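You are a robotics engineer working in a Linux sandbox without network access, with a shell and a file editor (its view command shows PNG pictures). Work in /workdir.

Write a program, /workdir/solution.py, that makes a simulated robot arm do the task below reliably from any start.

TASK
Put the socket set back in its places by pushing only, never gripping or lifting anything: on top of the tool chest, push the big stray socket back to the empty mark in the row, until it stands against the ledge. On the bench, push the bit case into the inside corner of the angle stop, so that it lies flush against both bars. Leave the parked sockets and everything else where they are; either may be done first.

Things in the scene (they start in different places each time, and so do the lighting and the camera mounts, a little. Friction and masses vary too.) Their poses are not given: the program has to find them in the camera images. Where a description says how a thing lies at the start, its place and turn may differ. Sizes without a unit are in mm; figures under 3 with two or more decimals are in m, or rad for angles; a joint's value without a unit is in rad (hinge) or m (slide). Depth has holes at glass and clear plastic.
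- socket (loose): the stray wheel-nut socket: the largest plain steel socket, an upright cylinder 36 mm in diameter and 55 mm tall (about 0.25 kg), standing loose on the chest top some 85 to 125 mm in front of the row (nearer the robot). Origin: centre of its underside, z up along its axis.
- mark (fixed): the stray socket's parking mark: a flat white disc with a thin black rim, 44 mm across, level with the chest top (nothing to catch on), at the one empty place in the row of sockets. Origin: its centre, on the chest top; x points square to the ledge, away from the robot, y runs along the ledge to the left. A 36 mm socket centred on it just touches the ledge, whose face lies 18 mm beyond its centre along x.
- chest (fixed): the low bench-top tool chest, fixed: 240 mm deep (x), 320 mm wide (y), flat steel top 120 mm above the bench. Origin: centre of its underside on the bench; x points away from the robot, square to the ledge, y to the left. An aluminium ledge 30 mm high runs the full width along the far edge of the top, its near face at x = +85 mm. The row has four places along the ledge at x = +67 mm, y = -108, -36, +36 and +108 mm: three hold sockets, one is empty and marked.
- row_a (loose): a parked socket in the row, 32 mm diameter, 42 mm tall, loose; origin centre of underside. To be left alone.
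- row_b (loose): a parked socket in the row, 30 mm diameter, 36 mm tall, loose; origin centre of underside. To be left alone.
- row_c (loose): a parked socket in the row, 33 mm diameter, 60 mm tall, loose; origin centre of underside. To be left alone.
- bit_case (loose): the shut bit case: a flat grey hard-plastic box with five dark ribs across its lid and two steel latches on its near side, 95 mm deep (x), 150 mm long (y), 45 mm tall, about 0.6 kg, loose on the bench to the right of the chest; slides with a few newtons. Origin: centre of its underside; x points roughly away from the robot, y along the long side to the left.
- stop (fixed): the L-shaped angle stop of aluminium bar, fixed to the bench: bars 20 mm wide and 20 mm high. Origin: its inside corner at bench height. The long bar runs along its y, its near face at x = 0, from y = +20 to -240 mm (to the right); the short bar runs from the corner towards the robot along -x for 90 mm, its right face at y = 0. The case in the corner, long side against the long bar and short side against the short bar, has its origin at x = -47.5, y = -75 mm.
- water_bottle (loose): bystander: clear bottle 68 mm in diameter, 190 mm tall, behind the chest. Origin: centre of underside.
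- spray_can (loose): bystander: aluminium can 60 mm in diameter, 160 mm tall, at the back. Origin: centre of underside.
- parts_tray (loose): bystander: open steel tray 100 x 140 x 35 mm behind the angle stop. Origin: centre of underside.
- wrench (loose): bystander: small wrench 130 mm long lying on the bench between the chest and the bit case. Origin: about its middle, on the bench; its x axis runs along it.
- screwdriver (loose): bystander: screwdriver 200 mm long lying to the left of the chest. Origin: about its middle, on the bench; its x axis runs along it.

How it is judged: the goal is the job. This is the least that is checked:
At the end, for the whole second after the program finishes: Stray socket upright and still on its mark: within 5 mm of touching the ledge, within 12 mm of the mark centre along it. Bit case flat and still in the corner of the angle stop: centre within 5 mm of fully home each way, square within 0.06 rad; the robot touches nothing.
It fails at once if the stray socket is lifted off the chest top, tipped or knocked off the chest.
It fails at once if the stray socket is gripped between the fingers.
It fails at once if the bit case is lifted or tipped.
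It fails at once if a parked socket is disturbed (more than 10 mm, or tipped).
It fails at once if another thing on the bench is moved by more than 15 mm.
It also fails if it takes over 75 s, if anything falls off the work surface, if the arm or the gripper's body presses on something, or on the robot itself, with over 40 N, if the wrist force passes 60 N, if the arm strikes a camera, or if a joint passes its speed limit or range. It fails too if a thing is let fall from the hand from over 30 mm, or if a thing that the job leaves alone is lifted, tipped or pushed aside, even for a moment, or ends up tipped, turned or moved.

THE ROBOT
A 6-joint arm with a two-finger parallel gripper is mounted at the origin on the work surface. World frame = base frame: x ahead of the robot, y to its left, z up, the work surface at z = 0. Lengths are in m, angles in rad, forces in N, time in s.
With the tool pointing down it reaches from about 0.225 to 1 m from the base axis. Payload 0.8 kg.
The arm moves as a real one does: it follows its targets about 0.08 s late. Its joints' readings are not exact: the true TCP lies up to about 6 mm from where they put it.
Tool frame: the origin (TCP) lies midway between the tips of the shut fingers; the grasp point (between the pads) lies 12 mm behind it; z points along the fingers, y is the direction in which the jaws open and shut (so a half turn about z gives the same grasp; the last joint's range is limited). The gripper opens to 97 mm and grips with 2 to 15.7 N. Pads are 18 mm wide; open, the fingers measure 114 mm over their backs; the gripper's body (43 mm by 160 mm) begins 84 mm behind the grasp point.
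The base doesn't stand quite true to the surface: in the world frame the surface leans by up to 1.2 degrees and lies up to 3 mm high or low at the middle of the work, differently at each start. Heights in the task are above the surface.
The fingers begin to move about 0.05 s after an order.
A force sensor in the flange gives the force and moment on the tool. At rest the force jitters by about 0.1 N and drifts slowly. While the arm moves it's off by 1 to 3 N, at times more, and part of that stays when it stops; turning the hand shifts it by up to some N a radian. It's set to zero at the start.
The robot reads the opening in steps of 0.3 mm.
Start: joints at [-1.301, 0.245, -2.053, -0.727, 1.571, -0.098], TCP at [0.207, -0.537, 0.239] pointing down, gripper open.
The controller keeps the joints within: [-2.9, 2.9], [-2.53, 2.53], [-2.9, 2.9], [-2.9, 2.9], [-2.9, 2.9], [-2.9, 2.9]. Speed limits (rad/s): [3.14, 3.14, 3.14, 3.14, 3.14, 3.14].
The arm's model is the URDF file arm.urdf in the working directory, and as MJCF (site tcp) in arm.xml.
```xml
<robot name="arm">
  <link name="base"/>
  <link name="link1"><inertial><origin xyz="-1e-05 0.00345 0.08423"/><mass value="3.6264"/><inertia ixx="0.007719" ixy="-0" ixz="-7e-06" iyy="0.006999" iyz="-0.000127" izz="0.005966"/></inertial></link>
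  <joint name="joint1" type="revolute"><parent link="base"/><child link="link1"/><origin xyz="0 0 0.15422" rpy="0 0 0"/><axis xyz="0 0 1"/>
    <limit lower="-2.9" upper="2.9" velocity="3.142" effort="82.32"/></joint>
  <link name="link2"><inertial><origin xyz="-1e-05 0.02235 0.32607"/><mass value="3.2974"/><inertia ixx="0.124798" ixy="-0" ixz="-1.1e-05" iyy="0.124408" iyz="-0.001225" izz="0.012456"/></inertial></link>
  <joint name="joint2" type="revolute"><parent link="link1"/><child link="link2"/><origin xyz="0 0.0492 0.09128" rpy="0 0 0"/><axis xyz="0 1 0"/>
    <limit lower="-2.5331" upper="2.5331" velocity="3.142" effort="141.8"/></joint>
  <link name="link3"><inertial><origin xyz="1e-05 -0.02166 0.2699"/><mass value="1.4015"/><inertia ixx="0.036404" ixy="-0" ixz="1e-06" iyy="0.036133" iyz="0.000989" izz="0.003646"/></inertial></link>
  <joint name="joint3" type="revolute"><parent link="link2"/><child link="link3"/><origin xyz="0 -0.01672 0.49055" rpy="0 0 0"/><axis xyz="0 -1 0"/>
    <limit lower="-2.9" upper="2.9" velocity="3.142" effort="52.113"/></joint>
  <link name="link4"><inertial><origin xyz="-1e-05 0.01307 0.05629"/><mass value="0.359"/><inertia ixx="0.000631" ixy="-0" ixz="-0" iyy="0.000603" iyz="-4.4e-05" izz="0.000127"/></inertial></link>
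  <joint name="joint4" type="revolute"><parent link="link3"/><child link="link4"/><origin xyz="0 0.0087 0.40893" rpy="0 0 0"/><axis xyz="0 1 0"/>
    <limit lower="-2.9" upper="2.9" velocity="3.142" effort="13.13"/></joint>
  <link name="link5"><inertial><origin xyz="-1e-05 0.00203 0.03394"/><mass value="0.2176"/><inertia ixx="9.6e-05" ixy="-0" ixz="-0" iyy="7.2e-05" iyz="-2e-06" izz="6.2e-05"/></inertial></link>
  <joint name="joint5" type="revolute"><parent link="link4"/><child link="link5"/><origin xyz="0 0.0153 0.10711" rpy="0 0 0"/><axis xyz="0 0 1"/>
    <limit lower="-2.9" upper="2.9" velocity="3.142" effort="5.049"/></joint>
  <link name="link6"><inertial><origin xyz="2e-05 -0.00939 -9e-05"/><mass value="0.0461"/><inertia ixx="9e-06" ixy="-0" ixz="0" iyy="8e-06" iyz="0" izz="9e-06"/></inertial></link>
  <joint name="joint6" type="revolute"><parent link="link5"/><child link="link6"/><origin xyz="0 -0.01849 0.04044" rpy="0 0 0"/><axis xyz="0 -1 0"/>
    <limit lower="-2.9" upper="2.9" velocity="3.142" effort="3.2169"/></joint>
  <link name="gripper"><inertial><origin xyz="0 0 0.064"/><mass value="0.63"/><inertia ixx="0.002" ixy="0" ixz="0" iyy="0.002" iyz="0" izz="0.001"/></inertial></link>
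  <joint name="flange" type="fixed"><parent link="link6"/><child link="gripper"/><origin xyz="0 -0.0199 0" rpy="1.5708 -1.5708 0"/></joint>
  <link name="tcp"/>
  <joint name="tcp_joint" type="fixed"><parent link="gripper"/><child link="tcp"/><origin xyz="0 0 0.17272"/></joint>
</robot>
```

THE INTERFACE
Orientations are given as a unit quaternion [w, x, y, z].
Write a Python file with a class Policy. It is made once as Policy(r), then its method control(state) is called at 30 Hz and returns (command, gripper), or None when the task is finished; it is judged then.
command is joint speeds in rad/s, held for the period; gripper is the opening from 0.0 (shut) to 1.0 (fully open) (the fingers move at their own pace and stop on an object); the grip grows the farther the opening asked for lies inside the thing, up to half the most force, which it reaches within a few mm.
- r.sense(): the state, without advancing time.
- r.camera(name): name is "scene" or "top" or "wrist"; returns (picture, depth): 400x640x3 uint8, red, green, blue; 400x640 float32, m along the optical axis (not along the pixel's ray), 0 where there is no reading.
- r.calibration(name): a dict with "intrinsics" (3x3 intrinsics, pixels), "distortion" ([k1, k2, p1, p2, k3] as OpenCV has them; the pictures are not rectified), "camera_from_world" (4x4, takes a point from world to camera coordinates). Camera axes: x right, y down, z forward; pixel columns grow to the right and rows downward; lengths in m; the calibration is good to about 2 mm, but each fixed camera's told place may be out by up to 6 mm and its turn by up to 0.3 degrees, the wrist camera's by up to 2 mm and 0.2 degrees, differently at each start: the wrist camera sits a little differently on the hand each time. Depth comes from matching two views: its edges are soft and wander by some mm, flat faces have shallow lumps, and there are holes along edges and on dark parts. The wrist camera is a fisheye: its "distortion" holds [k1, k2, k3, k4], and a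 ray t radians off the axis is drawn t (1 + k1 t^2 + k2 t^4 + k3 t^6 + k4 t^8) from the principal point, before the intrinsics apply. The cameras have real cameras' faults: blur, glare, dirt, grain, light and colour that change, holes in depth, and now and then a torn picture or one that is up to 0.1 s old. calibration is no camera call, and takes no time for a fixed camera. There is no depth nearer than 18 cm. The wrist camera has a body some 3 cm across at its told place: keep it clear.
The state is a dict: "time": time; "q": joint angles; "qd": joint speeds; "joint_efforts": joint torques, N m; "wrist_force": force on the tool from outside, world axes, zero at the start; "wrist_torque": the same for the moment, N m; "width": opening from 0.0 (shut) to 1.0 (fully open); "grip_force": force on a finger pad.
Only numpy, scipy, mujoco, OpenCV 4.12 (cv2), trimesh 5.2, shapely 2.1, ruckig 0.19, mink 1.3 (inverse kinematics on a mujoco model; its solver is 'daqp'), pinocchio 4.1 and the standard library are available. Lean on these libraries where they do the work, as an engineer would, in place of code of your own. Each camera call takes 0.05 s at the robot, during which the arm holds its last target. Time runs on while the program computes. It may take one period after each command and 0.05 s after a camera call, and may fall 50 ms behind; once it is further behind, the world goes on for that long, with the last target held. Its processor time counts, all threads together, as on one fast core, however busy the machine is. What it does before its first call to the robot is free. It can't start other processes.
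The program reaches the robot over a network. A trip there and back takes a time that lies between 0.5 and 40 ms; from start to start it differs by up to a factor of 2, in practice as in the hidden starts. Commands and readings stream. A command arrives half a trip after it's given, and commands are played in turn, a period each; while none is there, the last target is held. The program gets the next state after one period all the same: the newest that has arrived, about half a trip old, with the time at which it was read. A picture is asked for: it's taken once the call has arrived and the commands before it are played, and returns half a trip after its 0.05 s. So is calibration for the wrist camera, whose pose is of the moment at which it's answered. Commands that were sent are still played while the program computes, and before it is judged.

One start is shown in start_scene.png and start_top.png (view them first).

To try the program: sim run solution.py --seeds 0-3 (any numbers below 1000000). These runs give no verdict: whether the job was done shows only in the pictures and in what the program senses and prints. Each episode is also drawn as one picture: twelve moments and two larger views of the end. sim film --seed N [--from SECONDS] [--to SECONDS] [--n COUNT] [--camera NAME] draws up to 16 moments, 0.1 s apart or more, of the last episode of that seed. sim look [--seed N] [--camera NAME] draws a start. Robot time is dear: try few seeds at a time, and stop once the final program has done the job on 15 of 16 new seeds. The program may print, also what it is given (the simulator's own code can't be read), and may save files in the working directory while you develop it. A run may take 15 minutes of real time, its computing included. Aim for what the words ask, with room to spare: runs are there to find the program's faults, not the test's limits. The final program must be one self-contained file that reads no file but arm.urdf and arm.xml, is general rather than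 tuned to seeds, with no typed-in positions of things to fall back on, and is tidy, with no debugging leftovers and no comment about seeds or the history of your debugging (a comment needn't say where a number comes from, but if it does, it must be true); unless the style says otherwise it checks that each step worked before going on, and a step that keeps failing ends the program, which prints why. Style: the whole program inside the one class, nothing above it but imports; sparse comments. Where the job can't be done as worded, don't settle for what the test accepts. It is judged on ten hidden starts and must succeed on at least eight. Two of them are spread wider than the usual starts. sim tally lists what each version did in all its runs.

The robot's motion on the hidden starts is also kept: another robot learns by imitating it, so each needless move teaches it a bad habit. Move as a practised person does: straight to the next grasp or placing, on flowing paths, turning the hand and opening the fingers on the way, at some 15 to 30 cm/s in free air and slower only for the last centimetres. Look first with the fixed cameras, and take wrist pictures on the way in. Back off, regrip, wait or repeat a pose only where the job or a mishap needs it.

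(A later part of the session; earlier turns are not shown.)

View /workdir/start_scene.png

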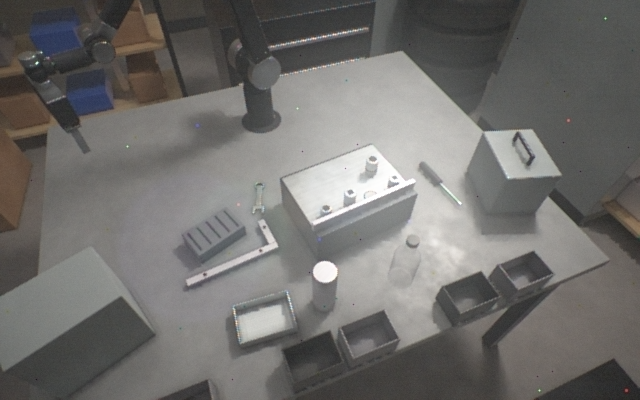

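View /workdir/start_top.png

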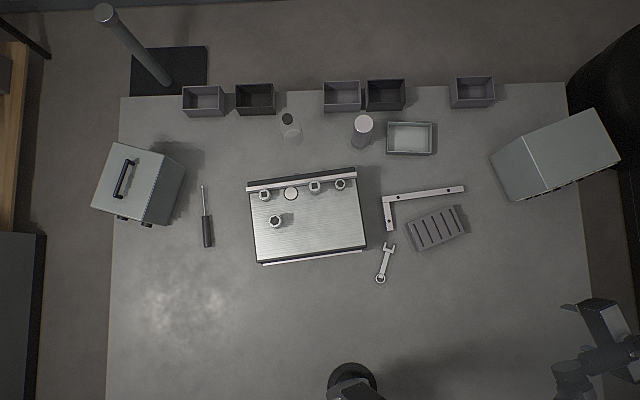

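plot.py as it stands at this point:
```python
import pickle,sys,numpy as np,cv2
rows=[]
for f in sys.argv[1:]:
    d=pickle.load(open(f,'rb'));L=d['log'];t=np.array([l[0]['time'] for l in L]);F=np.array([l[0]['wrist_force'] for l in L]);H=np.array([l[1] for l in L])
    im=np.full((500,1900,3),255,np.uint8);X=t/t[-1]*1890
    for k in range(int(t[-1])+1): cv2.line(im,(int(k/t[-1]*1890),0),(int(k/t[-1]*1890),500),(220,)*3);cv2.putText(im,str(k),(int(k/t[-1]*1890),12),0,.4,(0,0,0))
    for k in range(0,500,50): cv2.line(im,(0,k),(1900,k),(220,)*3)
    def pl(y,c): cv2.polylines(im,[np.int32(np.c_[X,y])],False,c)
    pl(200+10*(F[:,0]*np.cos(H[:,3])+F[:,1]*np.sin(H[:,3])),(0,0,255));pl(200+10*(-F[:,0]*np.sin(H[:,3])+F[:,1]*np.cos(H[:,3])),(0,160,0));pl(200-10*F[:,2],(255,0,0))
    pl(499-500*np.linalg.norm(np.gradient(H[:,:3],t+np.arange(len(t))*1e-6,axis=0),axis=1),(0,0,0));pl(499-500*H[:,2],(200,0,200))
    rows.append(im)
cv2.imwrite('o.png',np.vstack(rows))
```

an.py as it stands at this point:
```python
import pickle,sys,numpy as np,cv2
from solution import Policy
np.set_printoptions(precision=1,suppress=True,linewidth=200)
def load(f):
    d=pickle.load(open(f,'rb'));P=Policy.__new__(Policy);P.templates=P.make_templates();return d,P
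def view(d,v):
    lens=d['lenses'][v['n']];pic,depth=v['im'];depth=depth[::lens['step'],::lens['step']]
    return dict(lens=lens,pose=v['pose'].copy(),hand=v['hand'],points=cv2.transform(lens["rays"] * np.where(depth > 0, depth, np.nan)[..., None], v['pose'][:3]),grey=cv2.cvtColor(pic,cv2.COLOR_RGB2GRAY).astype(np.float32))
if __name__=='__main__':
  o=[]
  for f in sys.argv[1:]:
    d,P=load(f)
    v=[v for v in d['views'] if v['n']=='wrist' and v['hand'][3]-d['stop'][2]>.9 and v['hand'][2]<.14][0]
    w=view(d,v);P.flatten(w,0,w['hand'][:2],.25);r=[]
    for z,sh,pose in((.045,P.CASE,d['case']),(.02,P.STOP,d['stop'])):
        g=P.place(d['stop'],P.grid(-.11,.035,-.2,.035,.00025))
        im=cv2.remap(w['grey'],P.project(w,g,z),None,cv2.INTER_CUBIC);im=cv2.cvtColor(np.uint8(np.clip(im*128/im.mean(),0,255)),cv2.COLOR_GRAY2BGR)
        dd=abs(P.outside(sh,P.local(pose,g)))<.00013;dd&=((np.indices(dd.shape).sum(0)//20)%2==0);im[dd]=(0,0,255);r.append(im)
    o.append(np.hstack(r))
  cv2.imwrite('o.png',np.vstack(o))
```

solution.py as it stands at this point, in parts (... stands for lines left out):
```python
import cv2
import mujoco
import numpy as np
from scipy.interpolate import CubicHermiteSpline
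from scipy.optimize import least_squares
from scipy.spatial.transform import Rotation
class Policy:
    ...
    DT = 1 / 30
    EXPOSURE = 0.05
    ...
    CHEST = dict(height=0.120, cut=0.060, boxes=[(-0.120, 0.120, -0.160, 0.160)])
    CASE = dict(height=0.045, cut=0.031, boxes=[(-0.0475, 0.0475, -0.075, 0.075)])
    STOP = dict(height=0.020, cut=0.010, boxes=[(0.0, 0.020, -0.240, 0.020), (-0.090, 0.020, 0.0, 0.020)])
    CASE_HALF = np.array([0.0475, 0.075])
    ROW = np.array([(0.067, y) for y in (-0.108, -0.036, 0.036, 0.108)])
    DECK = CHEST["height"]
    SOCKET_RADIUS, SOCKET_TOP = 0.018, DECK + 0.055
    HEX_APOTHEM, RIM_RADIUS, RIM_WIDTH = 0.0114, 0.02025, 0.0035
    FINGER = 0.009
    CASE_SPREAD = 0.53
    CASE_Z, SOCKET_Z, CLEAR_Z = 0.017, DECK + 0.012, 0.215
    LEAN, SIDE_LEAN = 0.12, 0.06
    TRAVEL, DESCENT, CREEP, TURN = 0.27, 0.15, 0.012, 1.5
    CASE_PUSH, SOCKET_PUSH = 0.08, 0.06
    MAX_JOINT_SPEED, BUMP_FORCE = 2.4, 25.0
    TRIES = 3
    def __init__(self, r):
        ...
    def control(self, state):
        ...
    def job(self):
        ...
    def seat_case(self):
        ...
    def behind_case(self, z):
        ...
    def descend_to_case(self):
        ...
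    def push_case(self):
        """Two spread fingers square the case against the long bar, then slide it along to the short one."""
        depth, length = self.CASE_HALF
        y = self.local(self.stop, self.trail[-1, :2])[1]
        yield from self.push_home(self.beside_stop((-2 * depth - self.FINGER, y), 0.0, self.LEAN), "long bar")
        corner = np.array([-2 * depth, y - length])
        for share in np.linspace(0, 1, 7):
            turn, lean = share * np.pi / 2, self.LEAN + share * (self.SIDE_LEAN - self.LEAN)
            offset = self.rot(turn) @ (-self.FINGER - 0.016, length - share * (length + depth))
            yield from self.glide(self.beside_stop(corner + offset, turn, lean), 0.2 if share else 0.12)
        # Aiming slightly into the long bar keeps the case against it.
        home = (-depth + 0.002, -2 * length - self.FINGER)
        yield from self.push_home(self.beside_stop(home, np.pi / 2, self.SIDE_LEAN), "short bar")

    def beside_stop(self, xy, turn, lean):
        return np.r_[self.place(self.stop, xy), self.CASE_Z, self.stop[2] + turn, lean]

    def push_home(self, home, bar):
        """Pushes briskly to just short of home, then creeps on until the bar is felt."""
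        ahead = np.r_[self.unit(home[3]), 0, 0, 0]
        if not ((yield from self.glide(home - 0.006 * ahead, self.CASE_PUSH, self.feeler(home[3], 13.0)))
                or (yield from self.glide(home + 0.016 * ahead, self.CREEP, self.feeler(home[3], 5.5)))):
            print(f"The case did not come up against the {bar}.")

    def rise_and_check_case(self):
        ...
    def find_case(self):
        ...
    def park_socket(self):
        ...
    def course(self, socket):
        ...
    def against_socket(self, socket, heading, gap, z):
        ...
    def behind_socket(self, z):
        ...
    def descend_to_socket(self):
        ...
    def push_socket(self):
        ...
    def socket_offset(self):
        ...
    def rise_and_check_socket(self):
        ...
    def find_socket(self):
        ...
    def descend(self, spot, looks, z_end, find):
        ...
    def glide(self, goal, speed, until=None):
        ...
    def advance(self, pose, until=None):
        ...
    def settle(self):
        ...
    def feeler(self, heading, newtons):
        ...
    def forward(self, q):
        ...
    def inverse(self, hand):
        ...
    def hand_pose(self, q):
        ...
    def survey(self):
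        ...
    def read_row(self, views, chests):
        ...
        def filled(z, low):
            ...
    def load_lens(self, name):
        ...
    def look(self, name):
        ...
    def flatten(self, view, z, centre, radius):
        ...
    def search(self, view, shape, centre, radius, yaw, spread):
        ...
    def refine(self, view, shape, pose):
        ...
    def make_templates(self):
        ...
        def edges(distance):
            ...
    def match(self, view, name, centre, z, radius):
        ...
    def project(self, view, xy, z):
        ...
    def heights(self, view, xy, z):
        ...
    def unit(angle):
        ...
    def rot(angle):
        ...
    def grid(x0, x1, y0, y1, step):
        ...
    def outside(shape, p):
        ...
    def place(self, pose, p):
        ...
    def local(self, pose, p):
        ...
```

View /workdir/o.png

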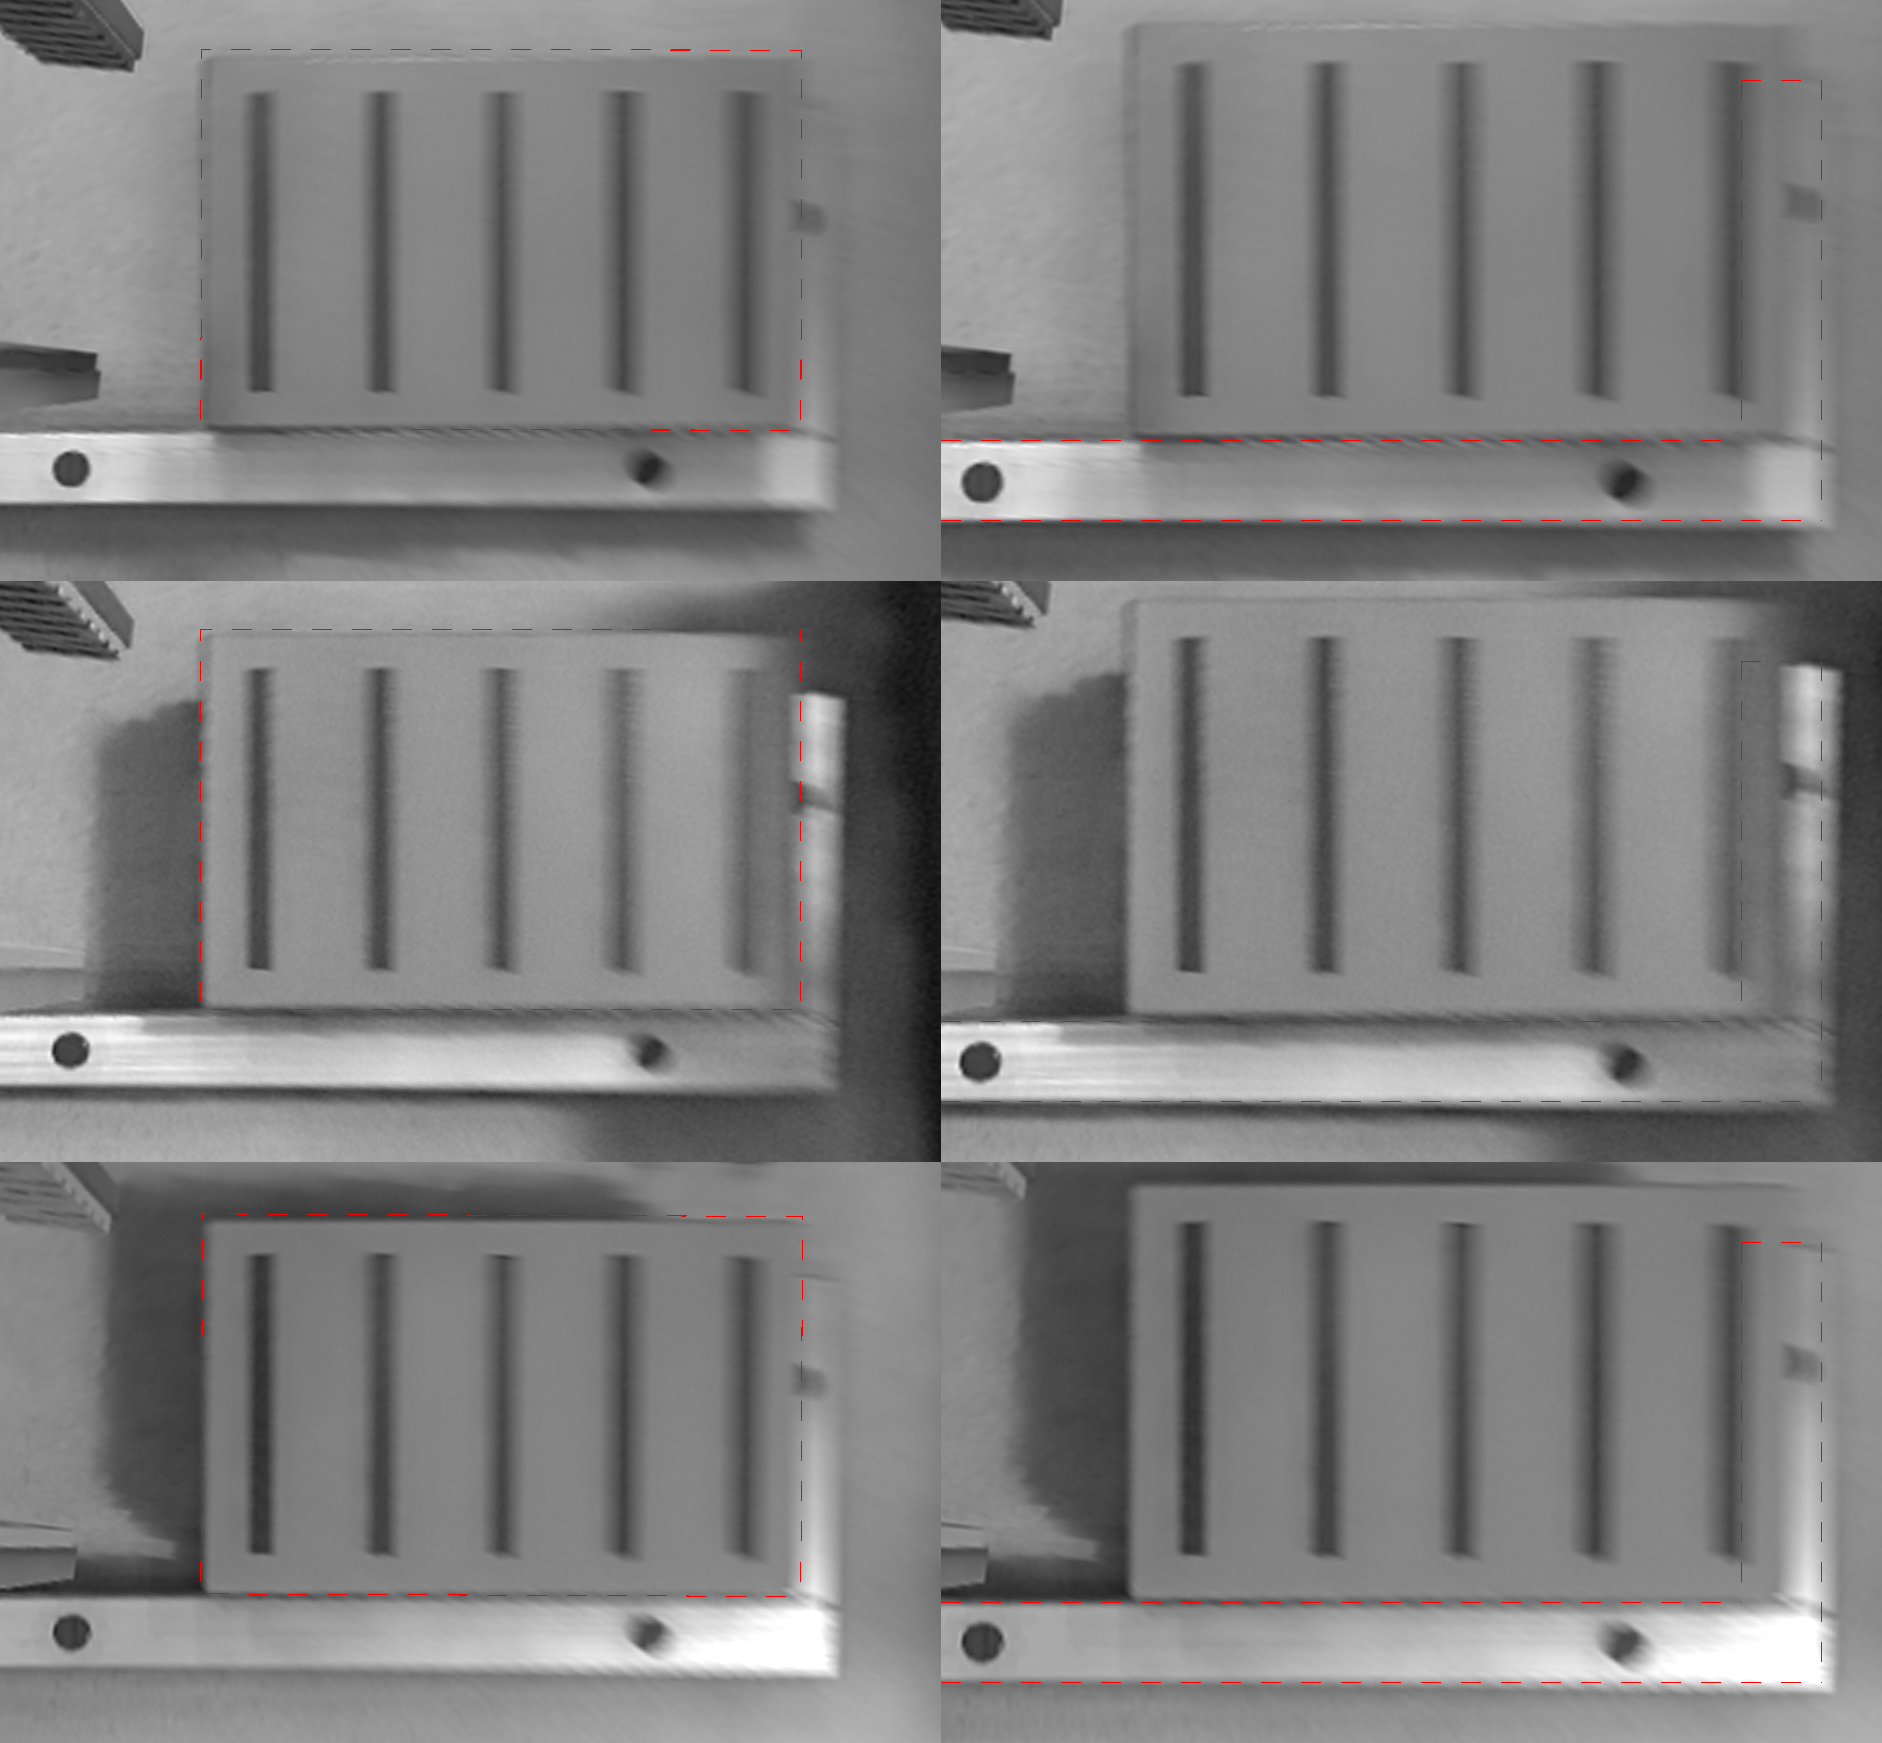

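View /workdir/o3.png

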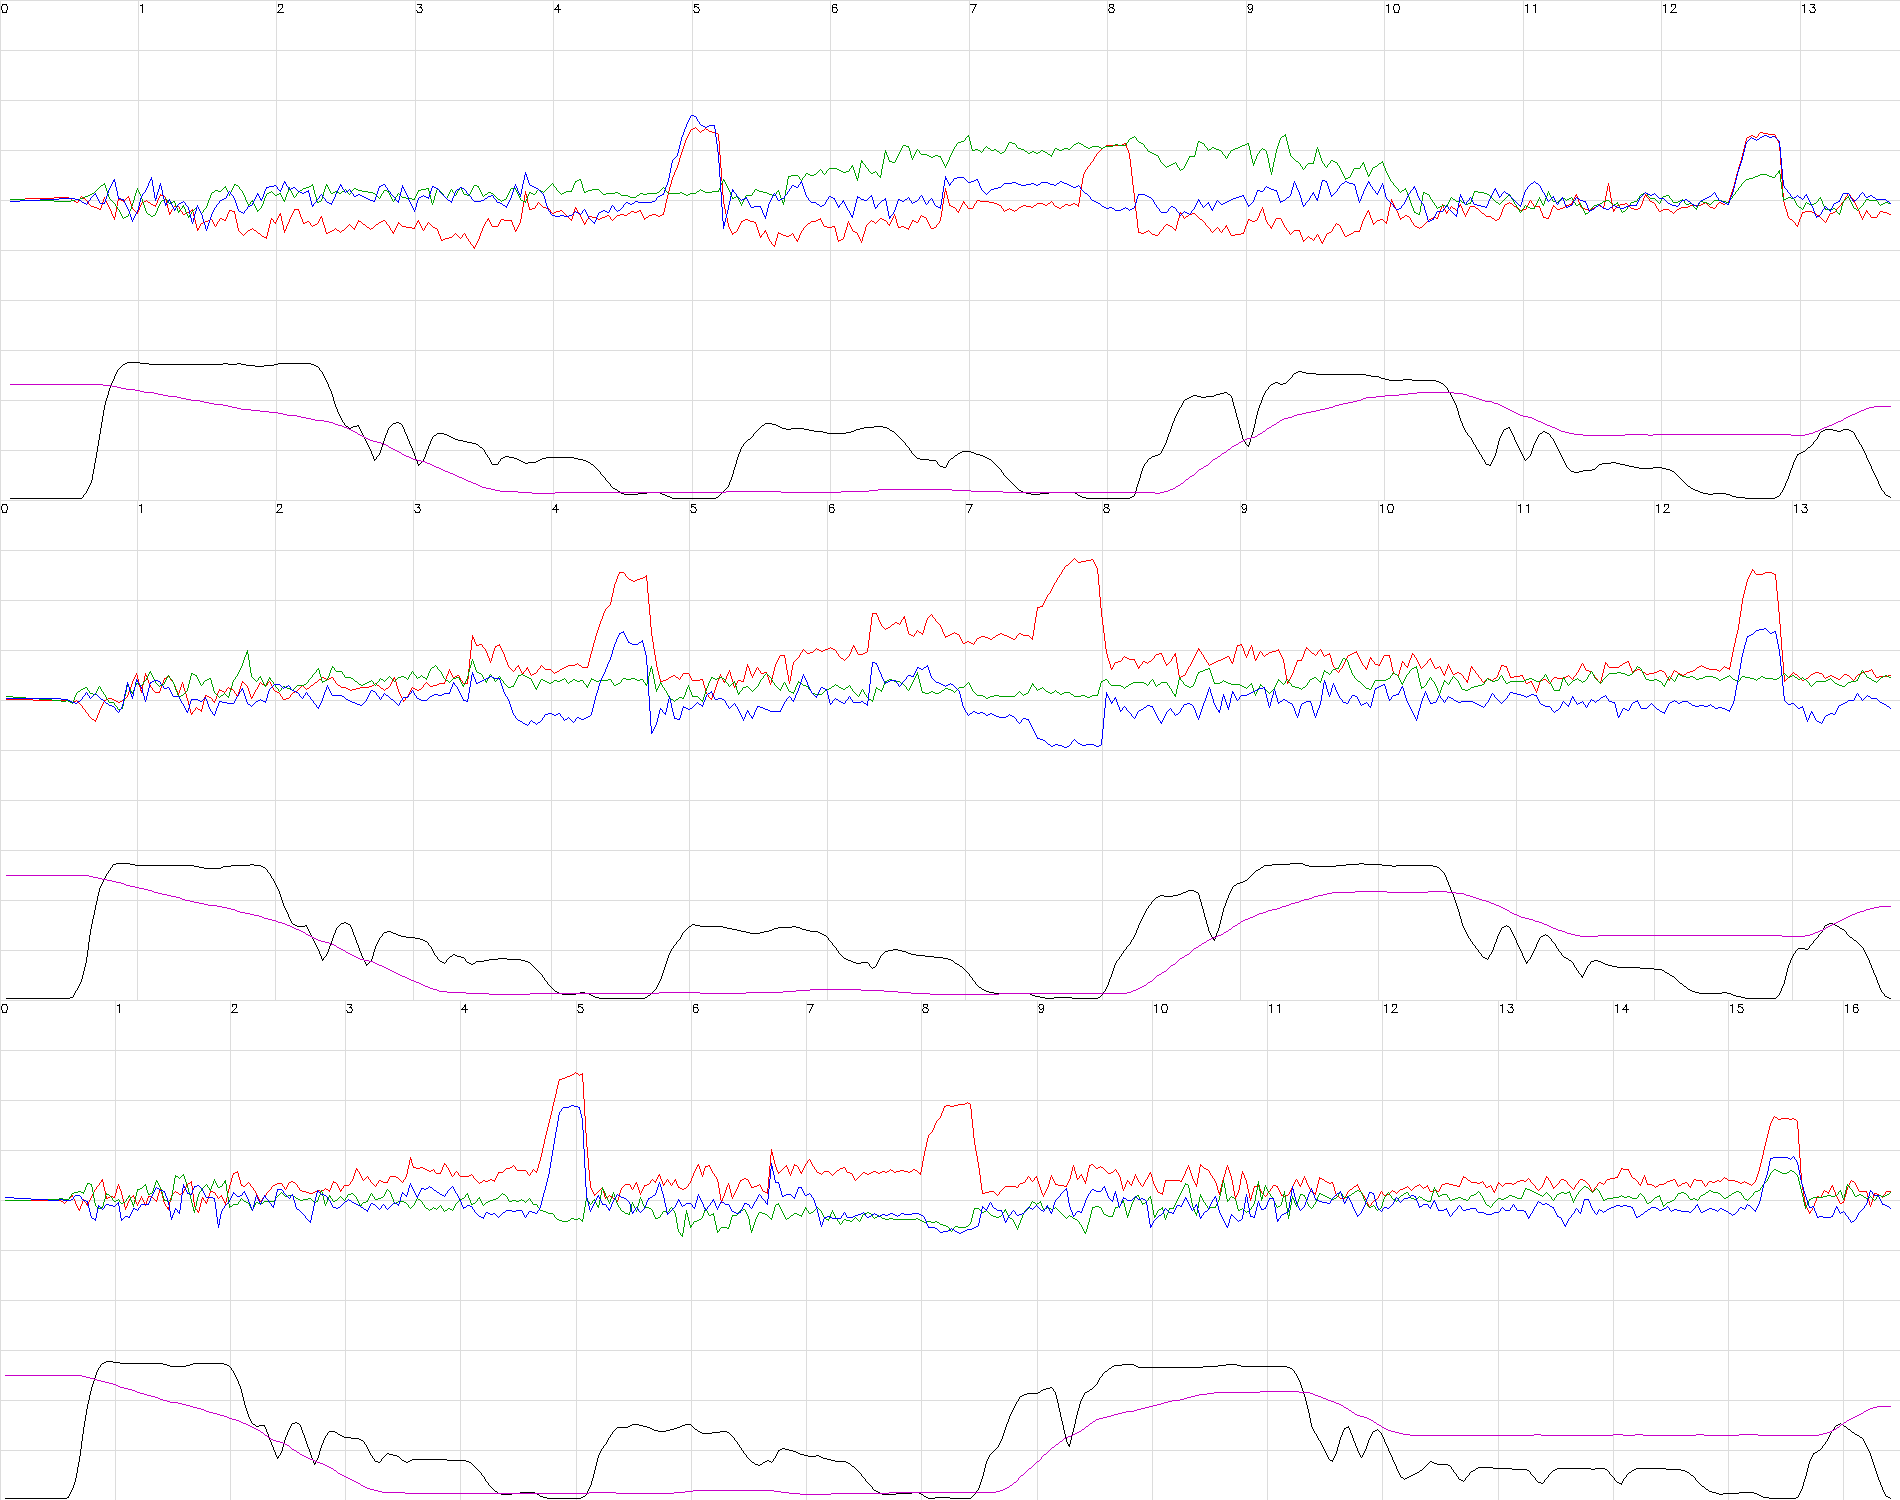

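```bash
cd /workdir; python - <<'E'
s=open('solution.py').read()
def rep(a,b):
    global s
    assert s.count(a)==1,a
    s=s.replace(a,b)
rep("""        y = self.local(self.stop, self.trail[-1, :2])[1]
        yield from self.push_home(self.beside_stop((-2 * depth - self.FINGER, y), 0.0, self.LEAN), "long bar")
""","""        y = self.local(self.stop, self.trail[-1, :2])[1]
        yield from self.push_home(self.beside_stop((-2 * depth - self.FINGER, y), 0.0, self.LEAN), 0.0, "long bar")
""")
rep("length - share * (length + depth))","length - share * (length + depth - 0.003))")
rep("""        # Aiming slightly into the long bar keeps the case against it.
        home = (-depth + 0.002, -2 * length - self.FINGER)
        yield from self.push_home(self.beside_stop(home, np.pi / 2, self.SIDE_LEAN), "short bar")
""","""        # Bearing slightly towards the long bar and downwards keeps the case against the bar and on the bench.
        home = self.beside_stop((-depth + 0.003, -2 * length - self.FINGER), np.pi / 2 - 0.025, self.SIDE_LEAN)
        yield from self.push_home(home, 0.004, "short bar")
""")
rep("def push_home(self, home, bar):","def push_home(self, home, dip, bar):")
rep("""        if not ((yield from self.glide(home - 0.006 * ahead, self.CASE_PUSH, self.feeler(home[3], 13.0)))
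                or (yield from self.glide(home + 0.016 * ahead, self.CREEP,""","""        near, beyond = home - 0.006 * ahead, home + 0.016 * ahead - (0, 0, dip, 0, 0)
        if not ((yield from self.glide(near, self.CASE_PUSH, self.feeler(home[3], 13.0)))
                or (yield from self.glide(beyond, self.CREEP,""")
open('solution.py','w').write(s)
E
sh mkdev.sh; sim run dev.py --seeds 4-7 | tee run.txt | grep -vE "^    +(fc|fs)|drawn"; python plot.py $(grep -o 'data/r_.*pkl' run.txt)
```

View /workdir/o.png

```text
seed 4: ran (14.92 s, 0.31 s of it while the program computed)
  peaks (forces smoothed over 0.04 s; joint_speed as a share of its limit): {'wrist_N': 13.02, 'joint_speed': 0.66}
  printed:
    /workdir/data/r_6629103968.pkl
    survey 2 stop [573.6 -11.7 -56.8] case [ -96.8 -117.6] 0.03 mark [576.3 130.7 -93.7] sock [-31.   18.4]
     felt 5.5 t=4.9 [-103.5 -119.3]
     felt 5.5 t=7.8 [ -43.4 -160.3]
    Case: -0.0 and -0.2 mm from the bars, -0.006 rad askew.
     felt 3.5 t=12.4 [0.6 0.1]
    Socket: -0.9 mm from the ledge, -0.3 mm along it from the mark.
    Done: the case is in the corner and the socket is on its mark.
seed 5: ran (15.0 s, 0.33 s of it while the program computed)
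  peaks (forces smoothed over 0.04 s; joint_speed as a share of its limit): {'wrist_N': 12.08, 'joint_speed': 0.51}
  printed:
    /workdir/data/r_6629950618.pkl
    survey 2 stop [ 568.   -94.8 -114. ] case [ -91.1 -139. ] -0.04 mark [627.8 224.1 -54.3] sock [-33.2 -15.1]
     felt 5.5 t=4.4 [-105. -139.]
     felt 5.5 t=7.7 [ -43.2 -160.3]
    Case: 0.5 and 0.0 mm from the bars, -0.005 rad askew.
     felt 3.5 t=12.5 [-0.8  0.6]
    Socket: -0.4 mm from the ledge, 0.6 mm along it from the mark.
    Done: the case is in the corner and the socket is on its mark.
seed 6: ran (17.84 s, 0.32 s of it while the program computed)
  peaks (forces smoothed over 0.04 s; joint_speed as a share of its limit): {'wrist_N': 14.41, 'joint_speed': 0.57}
  printed:
    /workdir/data/r_6637586278.pkl
    survey 2 stop [ 606.6 -177.4   -5.9] case [ -95.2 -127.5] 0.18 mark [700.6  81.2 -32.1] sock [-98.6 106.8]
     felt 5.5 t=4.5 [-103.  -137.8]
     felt 5.5 t=7.7 [ -43.6 -160.1]
    Case: -0.6 and -0.7 mm from the bars, -0.001 rad askew.
     so t=12.2 [27.3 -0.7] [-94.7  97.3] -1.15 0.85
     so t=12.9 [27.  -1.8] [-77.7  63. ] -0.95 0.85
     so t=13.6 [27.3 -0.4] [-56.4  33.8] -0.73 0.86
     felt 3.5 t=15.4 [ 3.5 -1.8]
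    Socket: -1.4 mm from the ledge, -3.8 mm along it from the mark.
    Done: the case is in the corner and the socket is on its mark.
seed 7: ran (17.61 s, 0.28 s of it while the program computed)
  peaks (forces smoothed over 0.04 s; joint_speed as a share of its limit): {'wrist_N': 14.22, 'joint_speed': 0.49}
  printed:
    /workdir/data/r_6629629138.pkl
    survey 2 stop [ 586.  -164.8    4.9] case [ -97.2 -131.7] -0.16 mark [654.  268.4 -58.9] sock [-142.   31.]
     felt 5.5 t=4.5 [-103.4 -124.4]
     felt 5.5 t=7.4 [ -44.  -161.2]
    Case: 0.2 and -0.3 mm from the bars, 0.001 rad askew.
     so t=12.2 [27.1 -0.5] [-136.6   32.4] -0.23 0.86
     so t=12.9 [27.1 -0.5] [-98.4  22.9] -0.23 0.87
     so t=13.6 [27.1 -0.5] [-61.5  13.9] -0.22 0.87
     felt 3.5 t=15.2 [2.2 0.1]
    Socket: -1.3 mm from the ledge, -0.4 mm along it from the mark.
    Done: the case is in the corner and the socket is on its mark.
4 run
```

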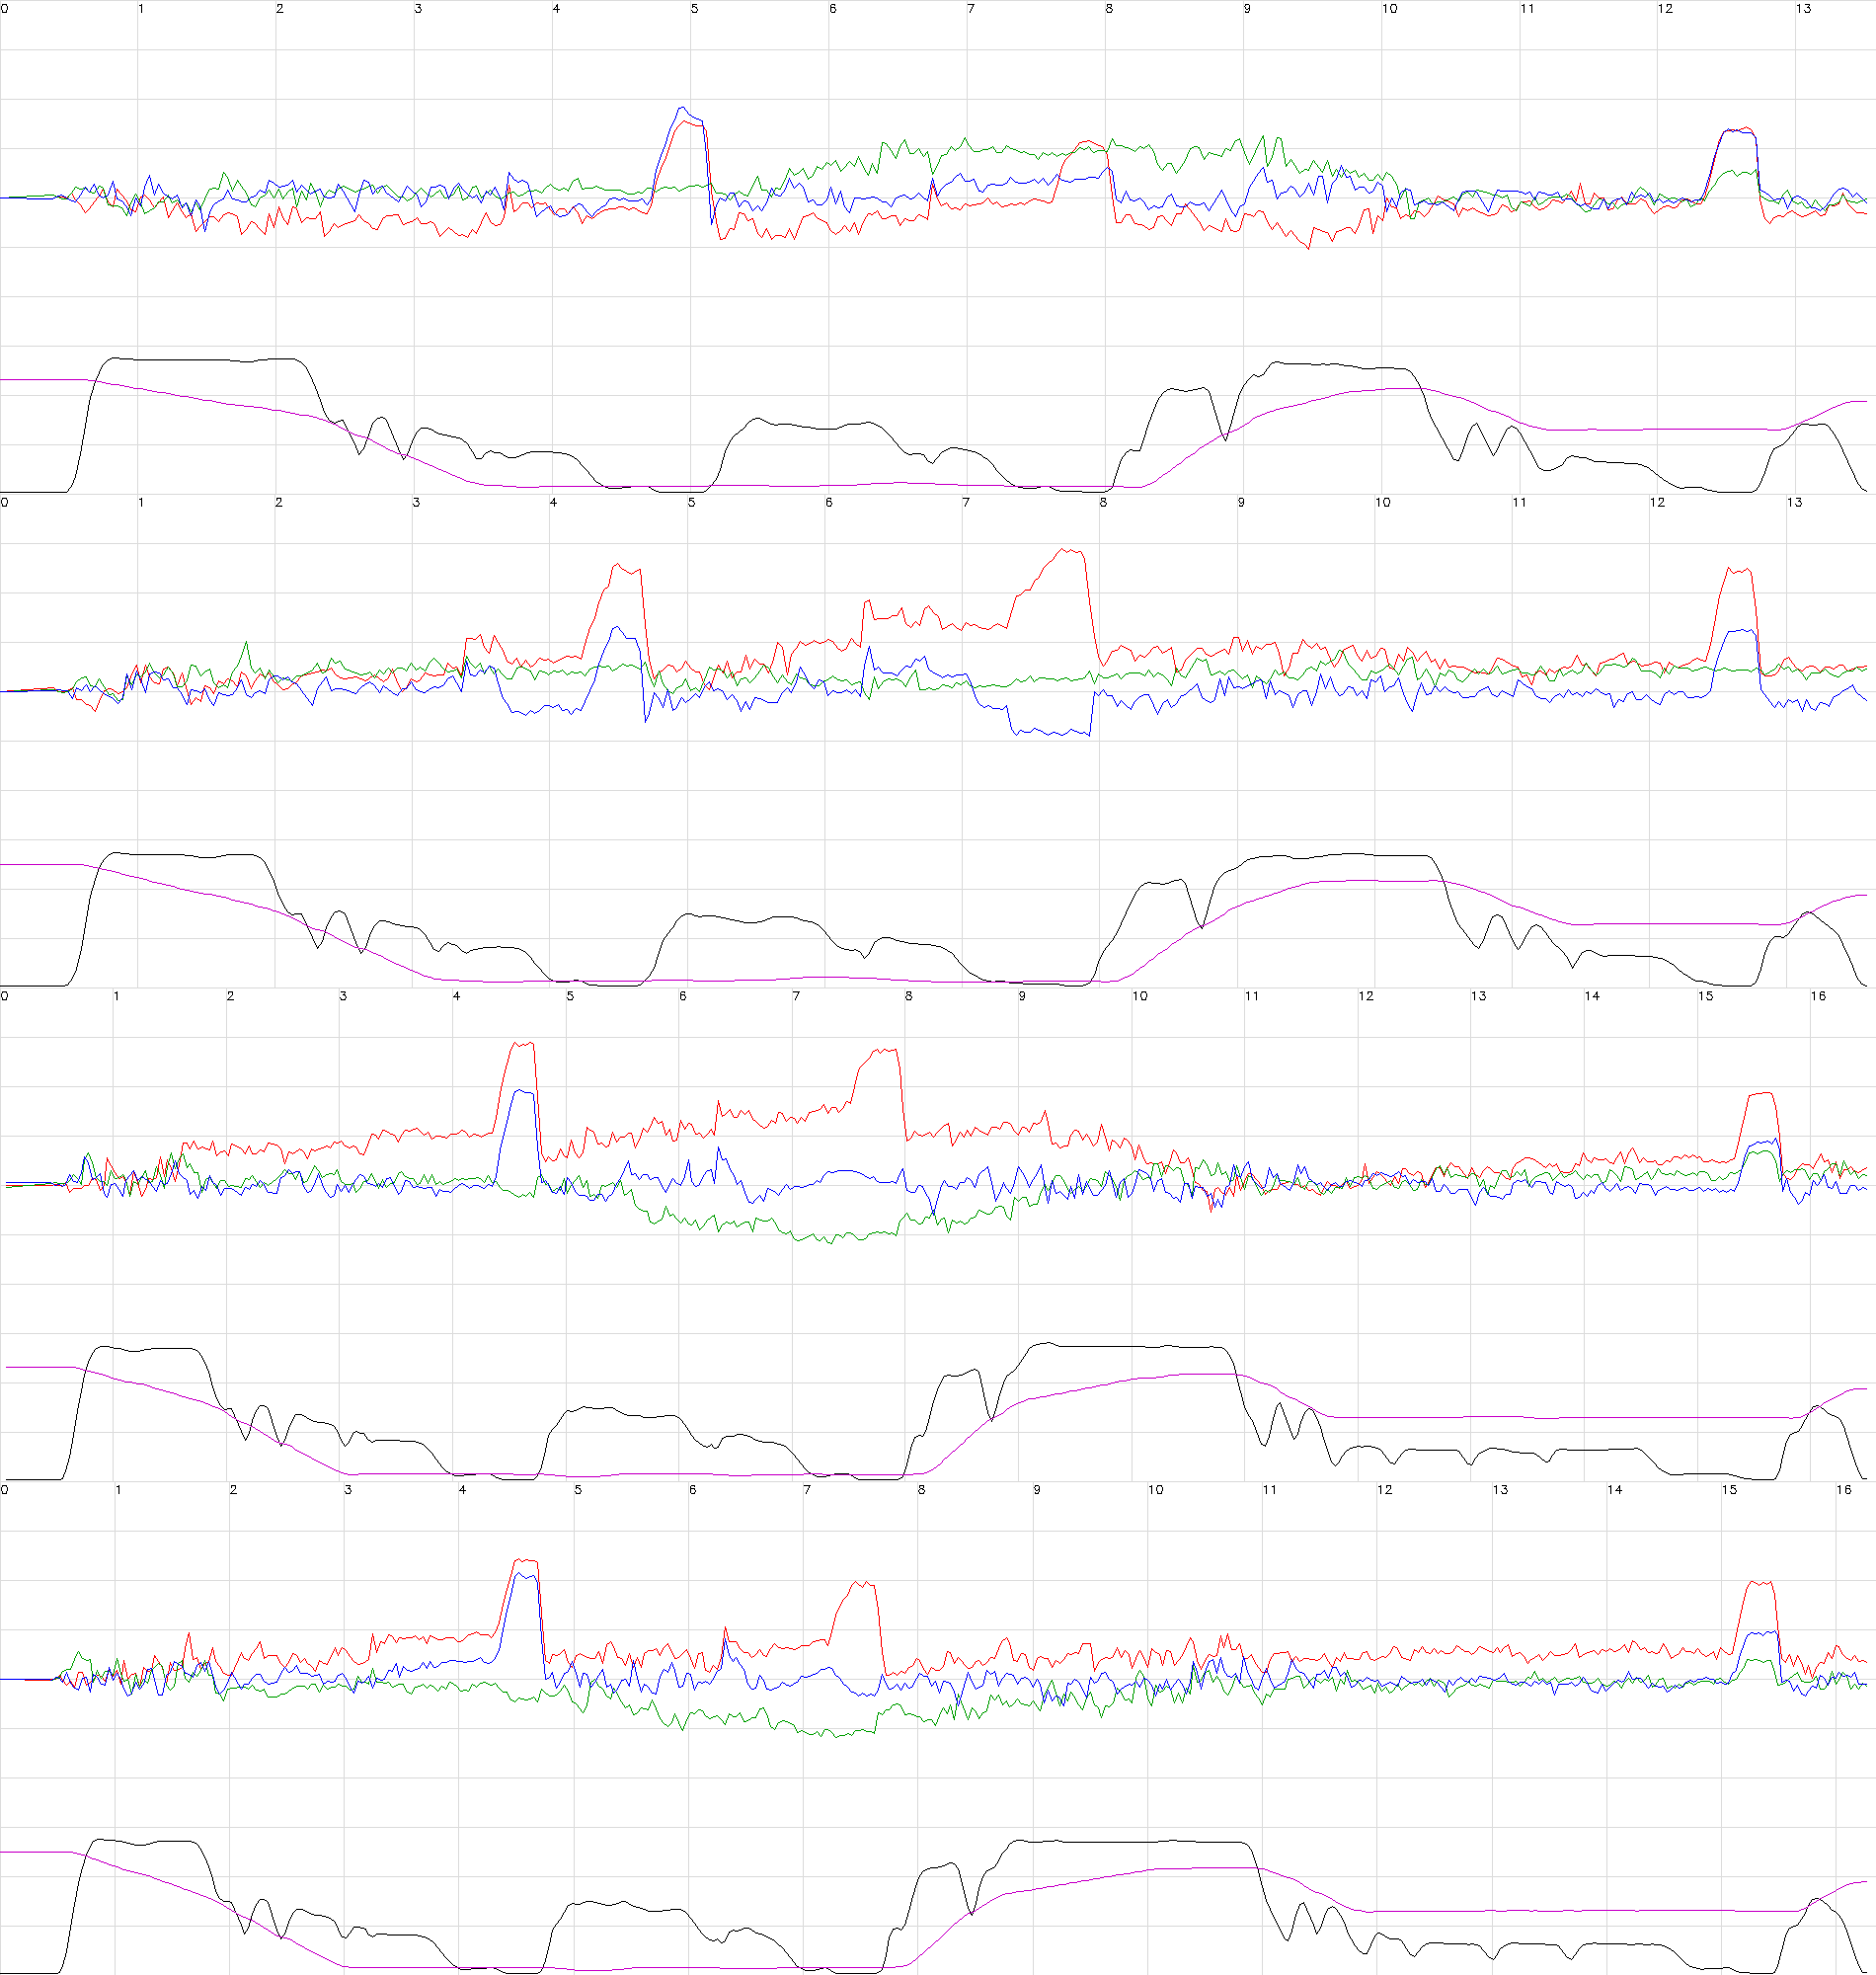

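```bash
cd /workdir; python - <<'E'
from an import *
d,P=load('data/r_6629950618.pkl')
lift=d['views'][4]['lift']
for st,h,g in d['log'][::2]:
    if 3.2<st['time']<4.8 or 6.1<st['time']<8.2:
        f=lambda h:np.r_[P.local(d['stop'],h[:2]),h[2]-lift,h[3]-d['stop'][2],h[4]]*1e3
        print(round(st['time'],2),f(h),f(g),st['wrist_force'],round(st['grip_force'],1))
import re
for f in re.findall(r'data/r_\d+.pkl',open('run.txt').read()):
    d,P=load(f);H=np.array([l[1] for l in d['log']]);t=np.array([l[0]['time'] for l in d['log']])
    m=(P.outside(P.CHEST,P.local(d['chest'],H[:,:2]))<.01);z=H[m,2]-d['views'][-1]['lift']-.12
    print((H[:,2].min()-d['views'][4]['lift'])*1e3,z[0]*1e3,z.min()*1e3,z[z<.016][::6]*1e3)
E
sim film --seed 6 --from 11 --to 16.5 --n 12 --camera wrist
```

```text
3.26 [-157.9 -140.3   18.8   -2.6  122.6] [-149.1 -140.1   17.    -2.4  120. ] [-3.1 -1.6  1.2] 0.0
3.33 [-152.2 -140.3   18.2   -2.4  123.5] [-143.9 -140.1   17.    -2.4  120. ] [-2.7 -1.9  0.8] 0.0
3.39 [-147.4 -140.7   17.4   -3.2  120.6] [-138.8 -140.1   17.    -2.4  120. ] [-5.7 -2.9  3. ] 1.8
3.46 [-142.6 -140.3   16.5   -2.3  119.1] [-133.6 -140.1   17.    -2.4  120. ] [-5.5 -1.7  1.6] 1.1
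3.52 [-137.6 -140.    15.8   -2.4  118. ] [-128.5 -140.1   17.    -2.4  120. ] [-4.7 -1.2  1.8] 1.3
3.59 [-132.4 -139.8   15.3   -2.3  117.5] [-123.3 -140.1   17.    -2.4  120. ] [-5.8 -1.1  2.4] 1.4
3.66 [-127.  -139.7   15.4   -2.3  117.7] [-118.3 -140.2   17.    -2.4  120. ] [-4.3 -1.2 -0.8] 1.0
3.73 [-121.8 -139.6   15.6   -2.1  117.6] [-113.8 -140.2   17.    -2.4  120. ] [-2.8 -0.9 -2.2] 0.8
3.79 [-116.6 -139.8   16.    -1.9  118.7] [-110.5 -140.2   17.    -2.4  120. ] [-2.7 -2.2 -2.2] 0.7
3.86 [-112.1 -140.    16.5   -1.7  120.2] [-108.5 -140.2   17.    -2.4  120. ] [-2.7 -1.7 -2. ] 0.7
3.92 [-109.  -140.2   17.    -1.6  121.3] [-107.4 -140.2   17.    -2.4  120. ] [-3.6 -1.7 -2. ] 0.7
3.99 [-107.3 -140.2   17.2   -1.7  121.5] [-106.5 -140.2   17.    -2.4  120. ] [-3.4 -1.3 -1.4] 0.7
4.06 [-106.5 -140.2   17.2   -2.   121.1] [-105.7 -140.2   17.    -2.4  120. ] [-3.3 -1.5 -1.3] 0.8
4.12 [-105.9 -140.3   17.2   -2.2  120.8] [-104.9 -140.2   17.    -2.4  120. ] [-3.7 -1.3 -1.8] 0.8
4.19 [-105.2 -140.3   17.2   -2.4  120.8] [-104.1 -140.2   17.    -2.4  120. ] [-3.8 -1.4 -1.7] 0.8
4.26 [-104.5 -140.5   17.2   -2.1  120.4] [-103.3 -140.2   17.    -2.4  120. ] [-4.9 -1.  -1.1] 1.6
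4.33 [-104.3 -140.6   17.2   -1.5  119.2] [-102.5 -140.2   17.    -2.4  120. ] [-7.6 -1.6  1.2] 2.8
4.39 [-104.2 -140.7   17.1   -1.8  118.1] [-101.7 -140.2   17.    -2.4  120. ] [-10.5  -1.2   4. ] 4.2
4.46 [-104.2 -140.7   17.1   -1.8  116.9] [-101.9 -140.2   17.    -2.4  120. ] [-12.7  -0.6   6.3] 5.4
4.53 [-104.2 -140.7   17.1   -2.   116.4] [-103.  -140.2   17.    -2.4  120. ] [-12.6  -1.3   6. ] 5.3
4.59 [-104.2 -140.7   17.1   -2.   116.4] [-106.  -140.2   17.    -2.   120. ] [-12.1  -1.2   5.3] 5.3
4.66 [-104.2 -140.7   17.2   -1.9  116.6] [-110.8 -140.9   17.     4.6  119.7] [-12.5  -0.8   4. ] 5.5
4.72 [-104.3 -140.6   18.     2.7  121.4] [-116.5 -143.6   17.    29.1  118.8] [-3.3 -1.3 -2.2] 0.9
4.79 [-106.2 -141.8   19.    21.   128.2] [-122.  -149.    17.    79.4  116.9] [-2.1 -1.9 -0.7] 0.0
6.12 [ -46.3 -236.5   24.5 1548.4   53.1] [ -48.7 -225.9   17.  1563.5   60. ] [ 0.5 -4.2 -0.1] 0.0
6.19 [ -44.4 -231.9   24.  1559.5   52.8] [ -48.3 -220.6   17.  1561.7   60. ] [-0.  -5.4 -0.3] 0.0
6.26 [ -42.9 -227.2   23.2 1563.5   53.4] [ -47.8 -215.4   17.  1559.9   60. ] [ 0.4 -4.6 -0.5] 0.0
6.33 [ -42.9 -223.5   22.7 1562.6   48. ] [ -47.4 -210.1   17.  1558.1   60. ] [-2.  -9.   4.5] 2.2
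6.39 [ -43.6 -217.7   21.5 1559.5   49.9] [ -47.  -204.9   17.  1556.3   60. ] [-0.7 -7.3  2.5] 1.5
6.46 [ -44.4 -211.4   20.2 1557.3   52.8] [ -46.5 -199.6   17.  1554.5   60. ] [ 0.3 -7.4  1.9] 1.3
6.53 [ -44.9 -205.1   19.1 1555.3   55.1] [ -46.1 -194.4   17.  1552.7   60. ] [ 0.3 -7.8  1.5] 1.3
6.59 [ -45.1 -199.1   18.2 1553.7   56.7] [ -45.7 -189.1   17.  1551.    60. ] [-0.4 -6.9  2.5] 1.3
6.66 [ -45.1 -193.4   17.4 1552.1   57.7] [ -45.3 -183.9   17.  1549.2   60. ] [ 1.2 -7.3  3.3] 1.3
6.72 [ -45.1 -187.7   16.7 1550.3   58.7] [ -44.8 -178.7   17.  1547.4   60. ] [-1.  -8.2  3.5] 1.3
6.79 [ -45.  -182.1   16.  1548.5   59.5] [ -44.4 -173.8   17.  1545.7   60. ] [-1.  -7.8  1.8] 1.3
6.86 [ -44.8 -176.7   15.4 1546.9   60.4] [ -44.1 -169.8   16.9 1544.5   60. ] [-0.3 -6.3  1.3] 1.3
6.92 [ -44.7 -171.8   14.9 1545.6   61.2] [ -43.9 -167.1   16.9 1543.7   60. ] [-0.6 -6.8  1.5] 1.2
6.99 [ -44.6 -168.1   14.5 1544.8   61.6] [ -43.8 -165.6   16.7 1543.4   60. ] [-0.2 -6.2  1.7] 1.2
7.06 [ -44.4 -165.8   14.5 1544.4   61.6] [ -43.8 -164.7   16.6 1543.4   60. ] [-0.4 -6.7  1.1] 1.1
7.12 [ -44.5 -164.2   14.6 1543.9   62.6] [ -43.8 -163.9   16.5 1543.4   60. ] [-0.3 -6.5 -1.2] 0.7
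7.19 [ -44.5 -163.4   14.8 1543.7   62.3] [ -43.8 -163.1   16.3 1543.4   60. ] [-0.3 -6.2 -1.4] 0.8
7.26 [ -44.2 -162.9   15.2 1543.5   61.7] [ -43.7 -162.3   16.2 1543.4   60. ] [-0.4 -6.8 -1.8] 0.8
7.33 [ -43.9 -162.5   15.6 1543.3   61.2] [ -43.7 -161.5   16.  1543.4   60. ] [-0.5 -6.4 -1.5] 0.8
7.39 [ -43.6 -162.3   15.9 1543.6   60. ] [ -43.7 -160.7   15.9 1543.4   60. ] [-0.1 -9.7 -4.5] 2.3
7.46 [ -43.3 -162.3   16.1 1543.1   58.6] [ -43.7 -160.    15.7 1543.4   60. ] [ -0.4 -10.3  -4.1] 2.7
7.53 [ -43.  -162.2   16.3 1543.    56.9] [ -43.6 -159.2   15.6 1543.4   60. ] [ -0.7 -11.2  -3.8] 3.3
7.59 [ -42.7 -162.2   16.5 1542.9   55.3] [ -43.6 -158.4   15.5 1543.4   60. ] [ -0.5 -12.5  -4.2] 3.9
7.66 [ -42.4 -162.1   16.7 1542.7   53.7] [ -43.6 -158.    15.4 1543.4   60. ] [ -0.6 -13.4  -4.2] 4.5
7.72 [ -42.2 -162.1   16.8 1542.7   52.3] [ -43.6 -158.6   15.4 1543.4   60. ] [ -0.8 -14.4  -4.5] 4.9
7.79 [ -42.1 -162.1   16.9 1542.6   52.2] [ -43.7 -160.7   15.4 1543.4   60. ] [ -1.  -14.4  -3.8] 4.9
7.86 [ -42.2 -162.1   16.9 1542.6   52.2] [ -43.8 -165.    15.4 1543.4   60. ] [ -0.8 -14.2  -4.2] 4.9
7.92 [ -42.2 -162.2   16.8 1543.8   54. ] [ -44.  -171.    15.7 1543.4   60. ] [ 0.8 -9.3 -4.5] 2.3
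7.99 [ -43.4 -163.    16.3 1546.2   61. ] [ -44.1 -177.    17.9 1543.4   60. ] [ 1.2 -3.7 -0.5] 0.0
8.06 [ -45.7 -167.1   15.6 1547.8   64. ] [ -44.3 -181.3   23.7 1543.4   60. ] [ 1.  -3.2 -0.5] 0.0
8.12 [ -46.2 -172.8   18.  1547.    65.3] [ -44.3 -183.4   33.6 1543.4   60. ] [ 1.1 -4.3 -1.6] 0.0
8.19 [ -45.8 -177.7   24.9 1545.3   65.3] [ -44.3 -183.8   46.1 1542.4   60.2] [ 1.1 -4.5 -1.5] 0.0
14.279750791328372 92.43031091025317 10.522999139929434 [14.5 10.8 12.1 12.  12.2 13.  12.9 12.7 12.6 15.5]
14.397368957700403 99.17309119025433 10.754766084470457 [15.1 12.1 12.6 12.7 12.7 12.7 12.4 12.4 12.6]
11.677382680074533 93.84758985876441 10.615725369832601 [15.  12.5 12.1 11.5 11.1 11.8 13.6 14.2 13.1 10.7 11.1 11.1 11.4 12.  12.6 12.7 12.8 12.8 12.5 12.5 12.5]
11.276716782738847 97.3901085983346 10.446272611954216 [14.6 11.4 12.5 12.7 12.7 12.7 12.7 12.8 12.7 12.7 12.8 12.8 12.8 12.8 12.8 12.8 12.6 12.5 11.2]
picture: /workdir/pics/part_0_6.png
```

View /workdir/pics/part_0_6.png

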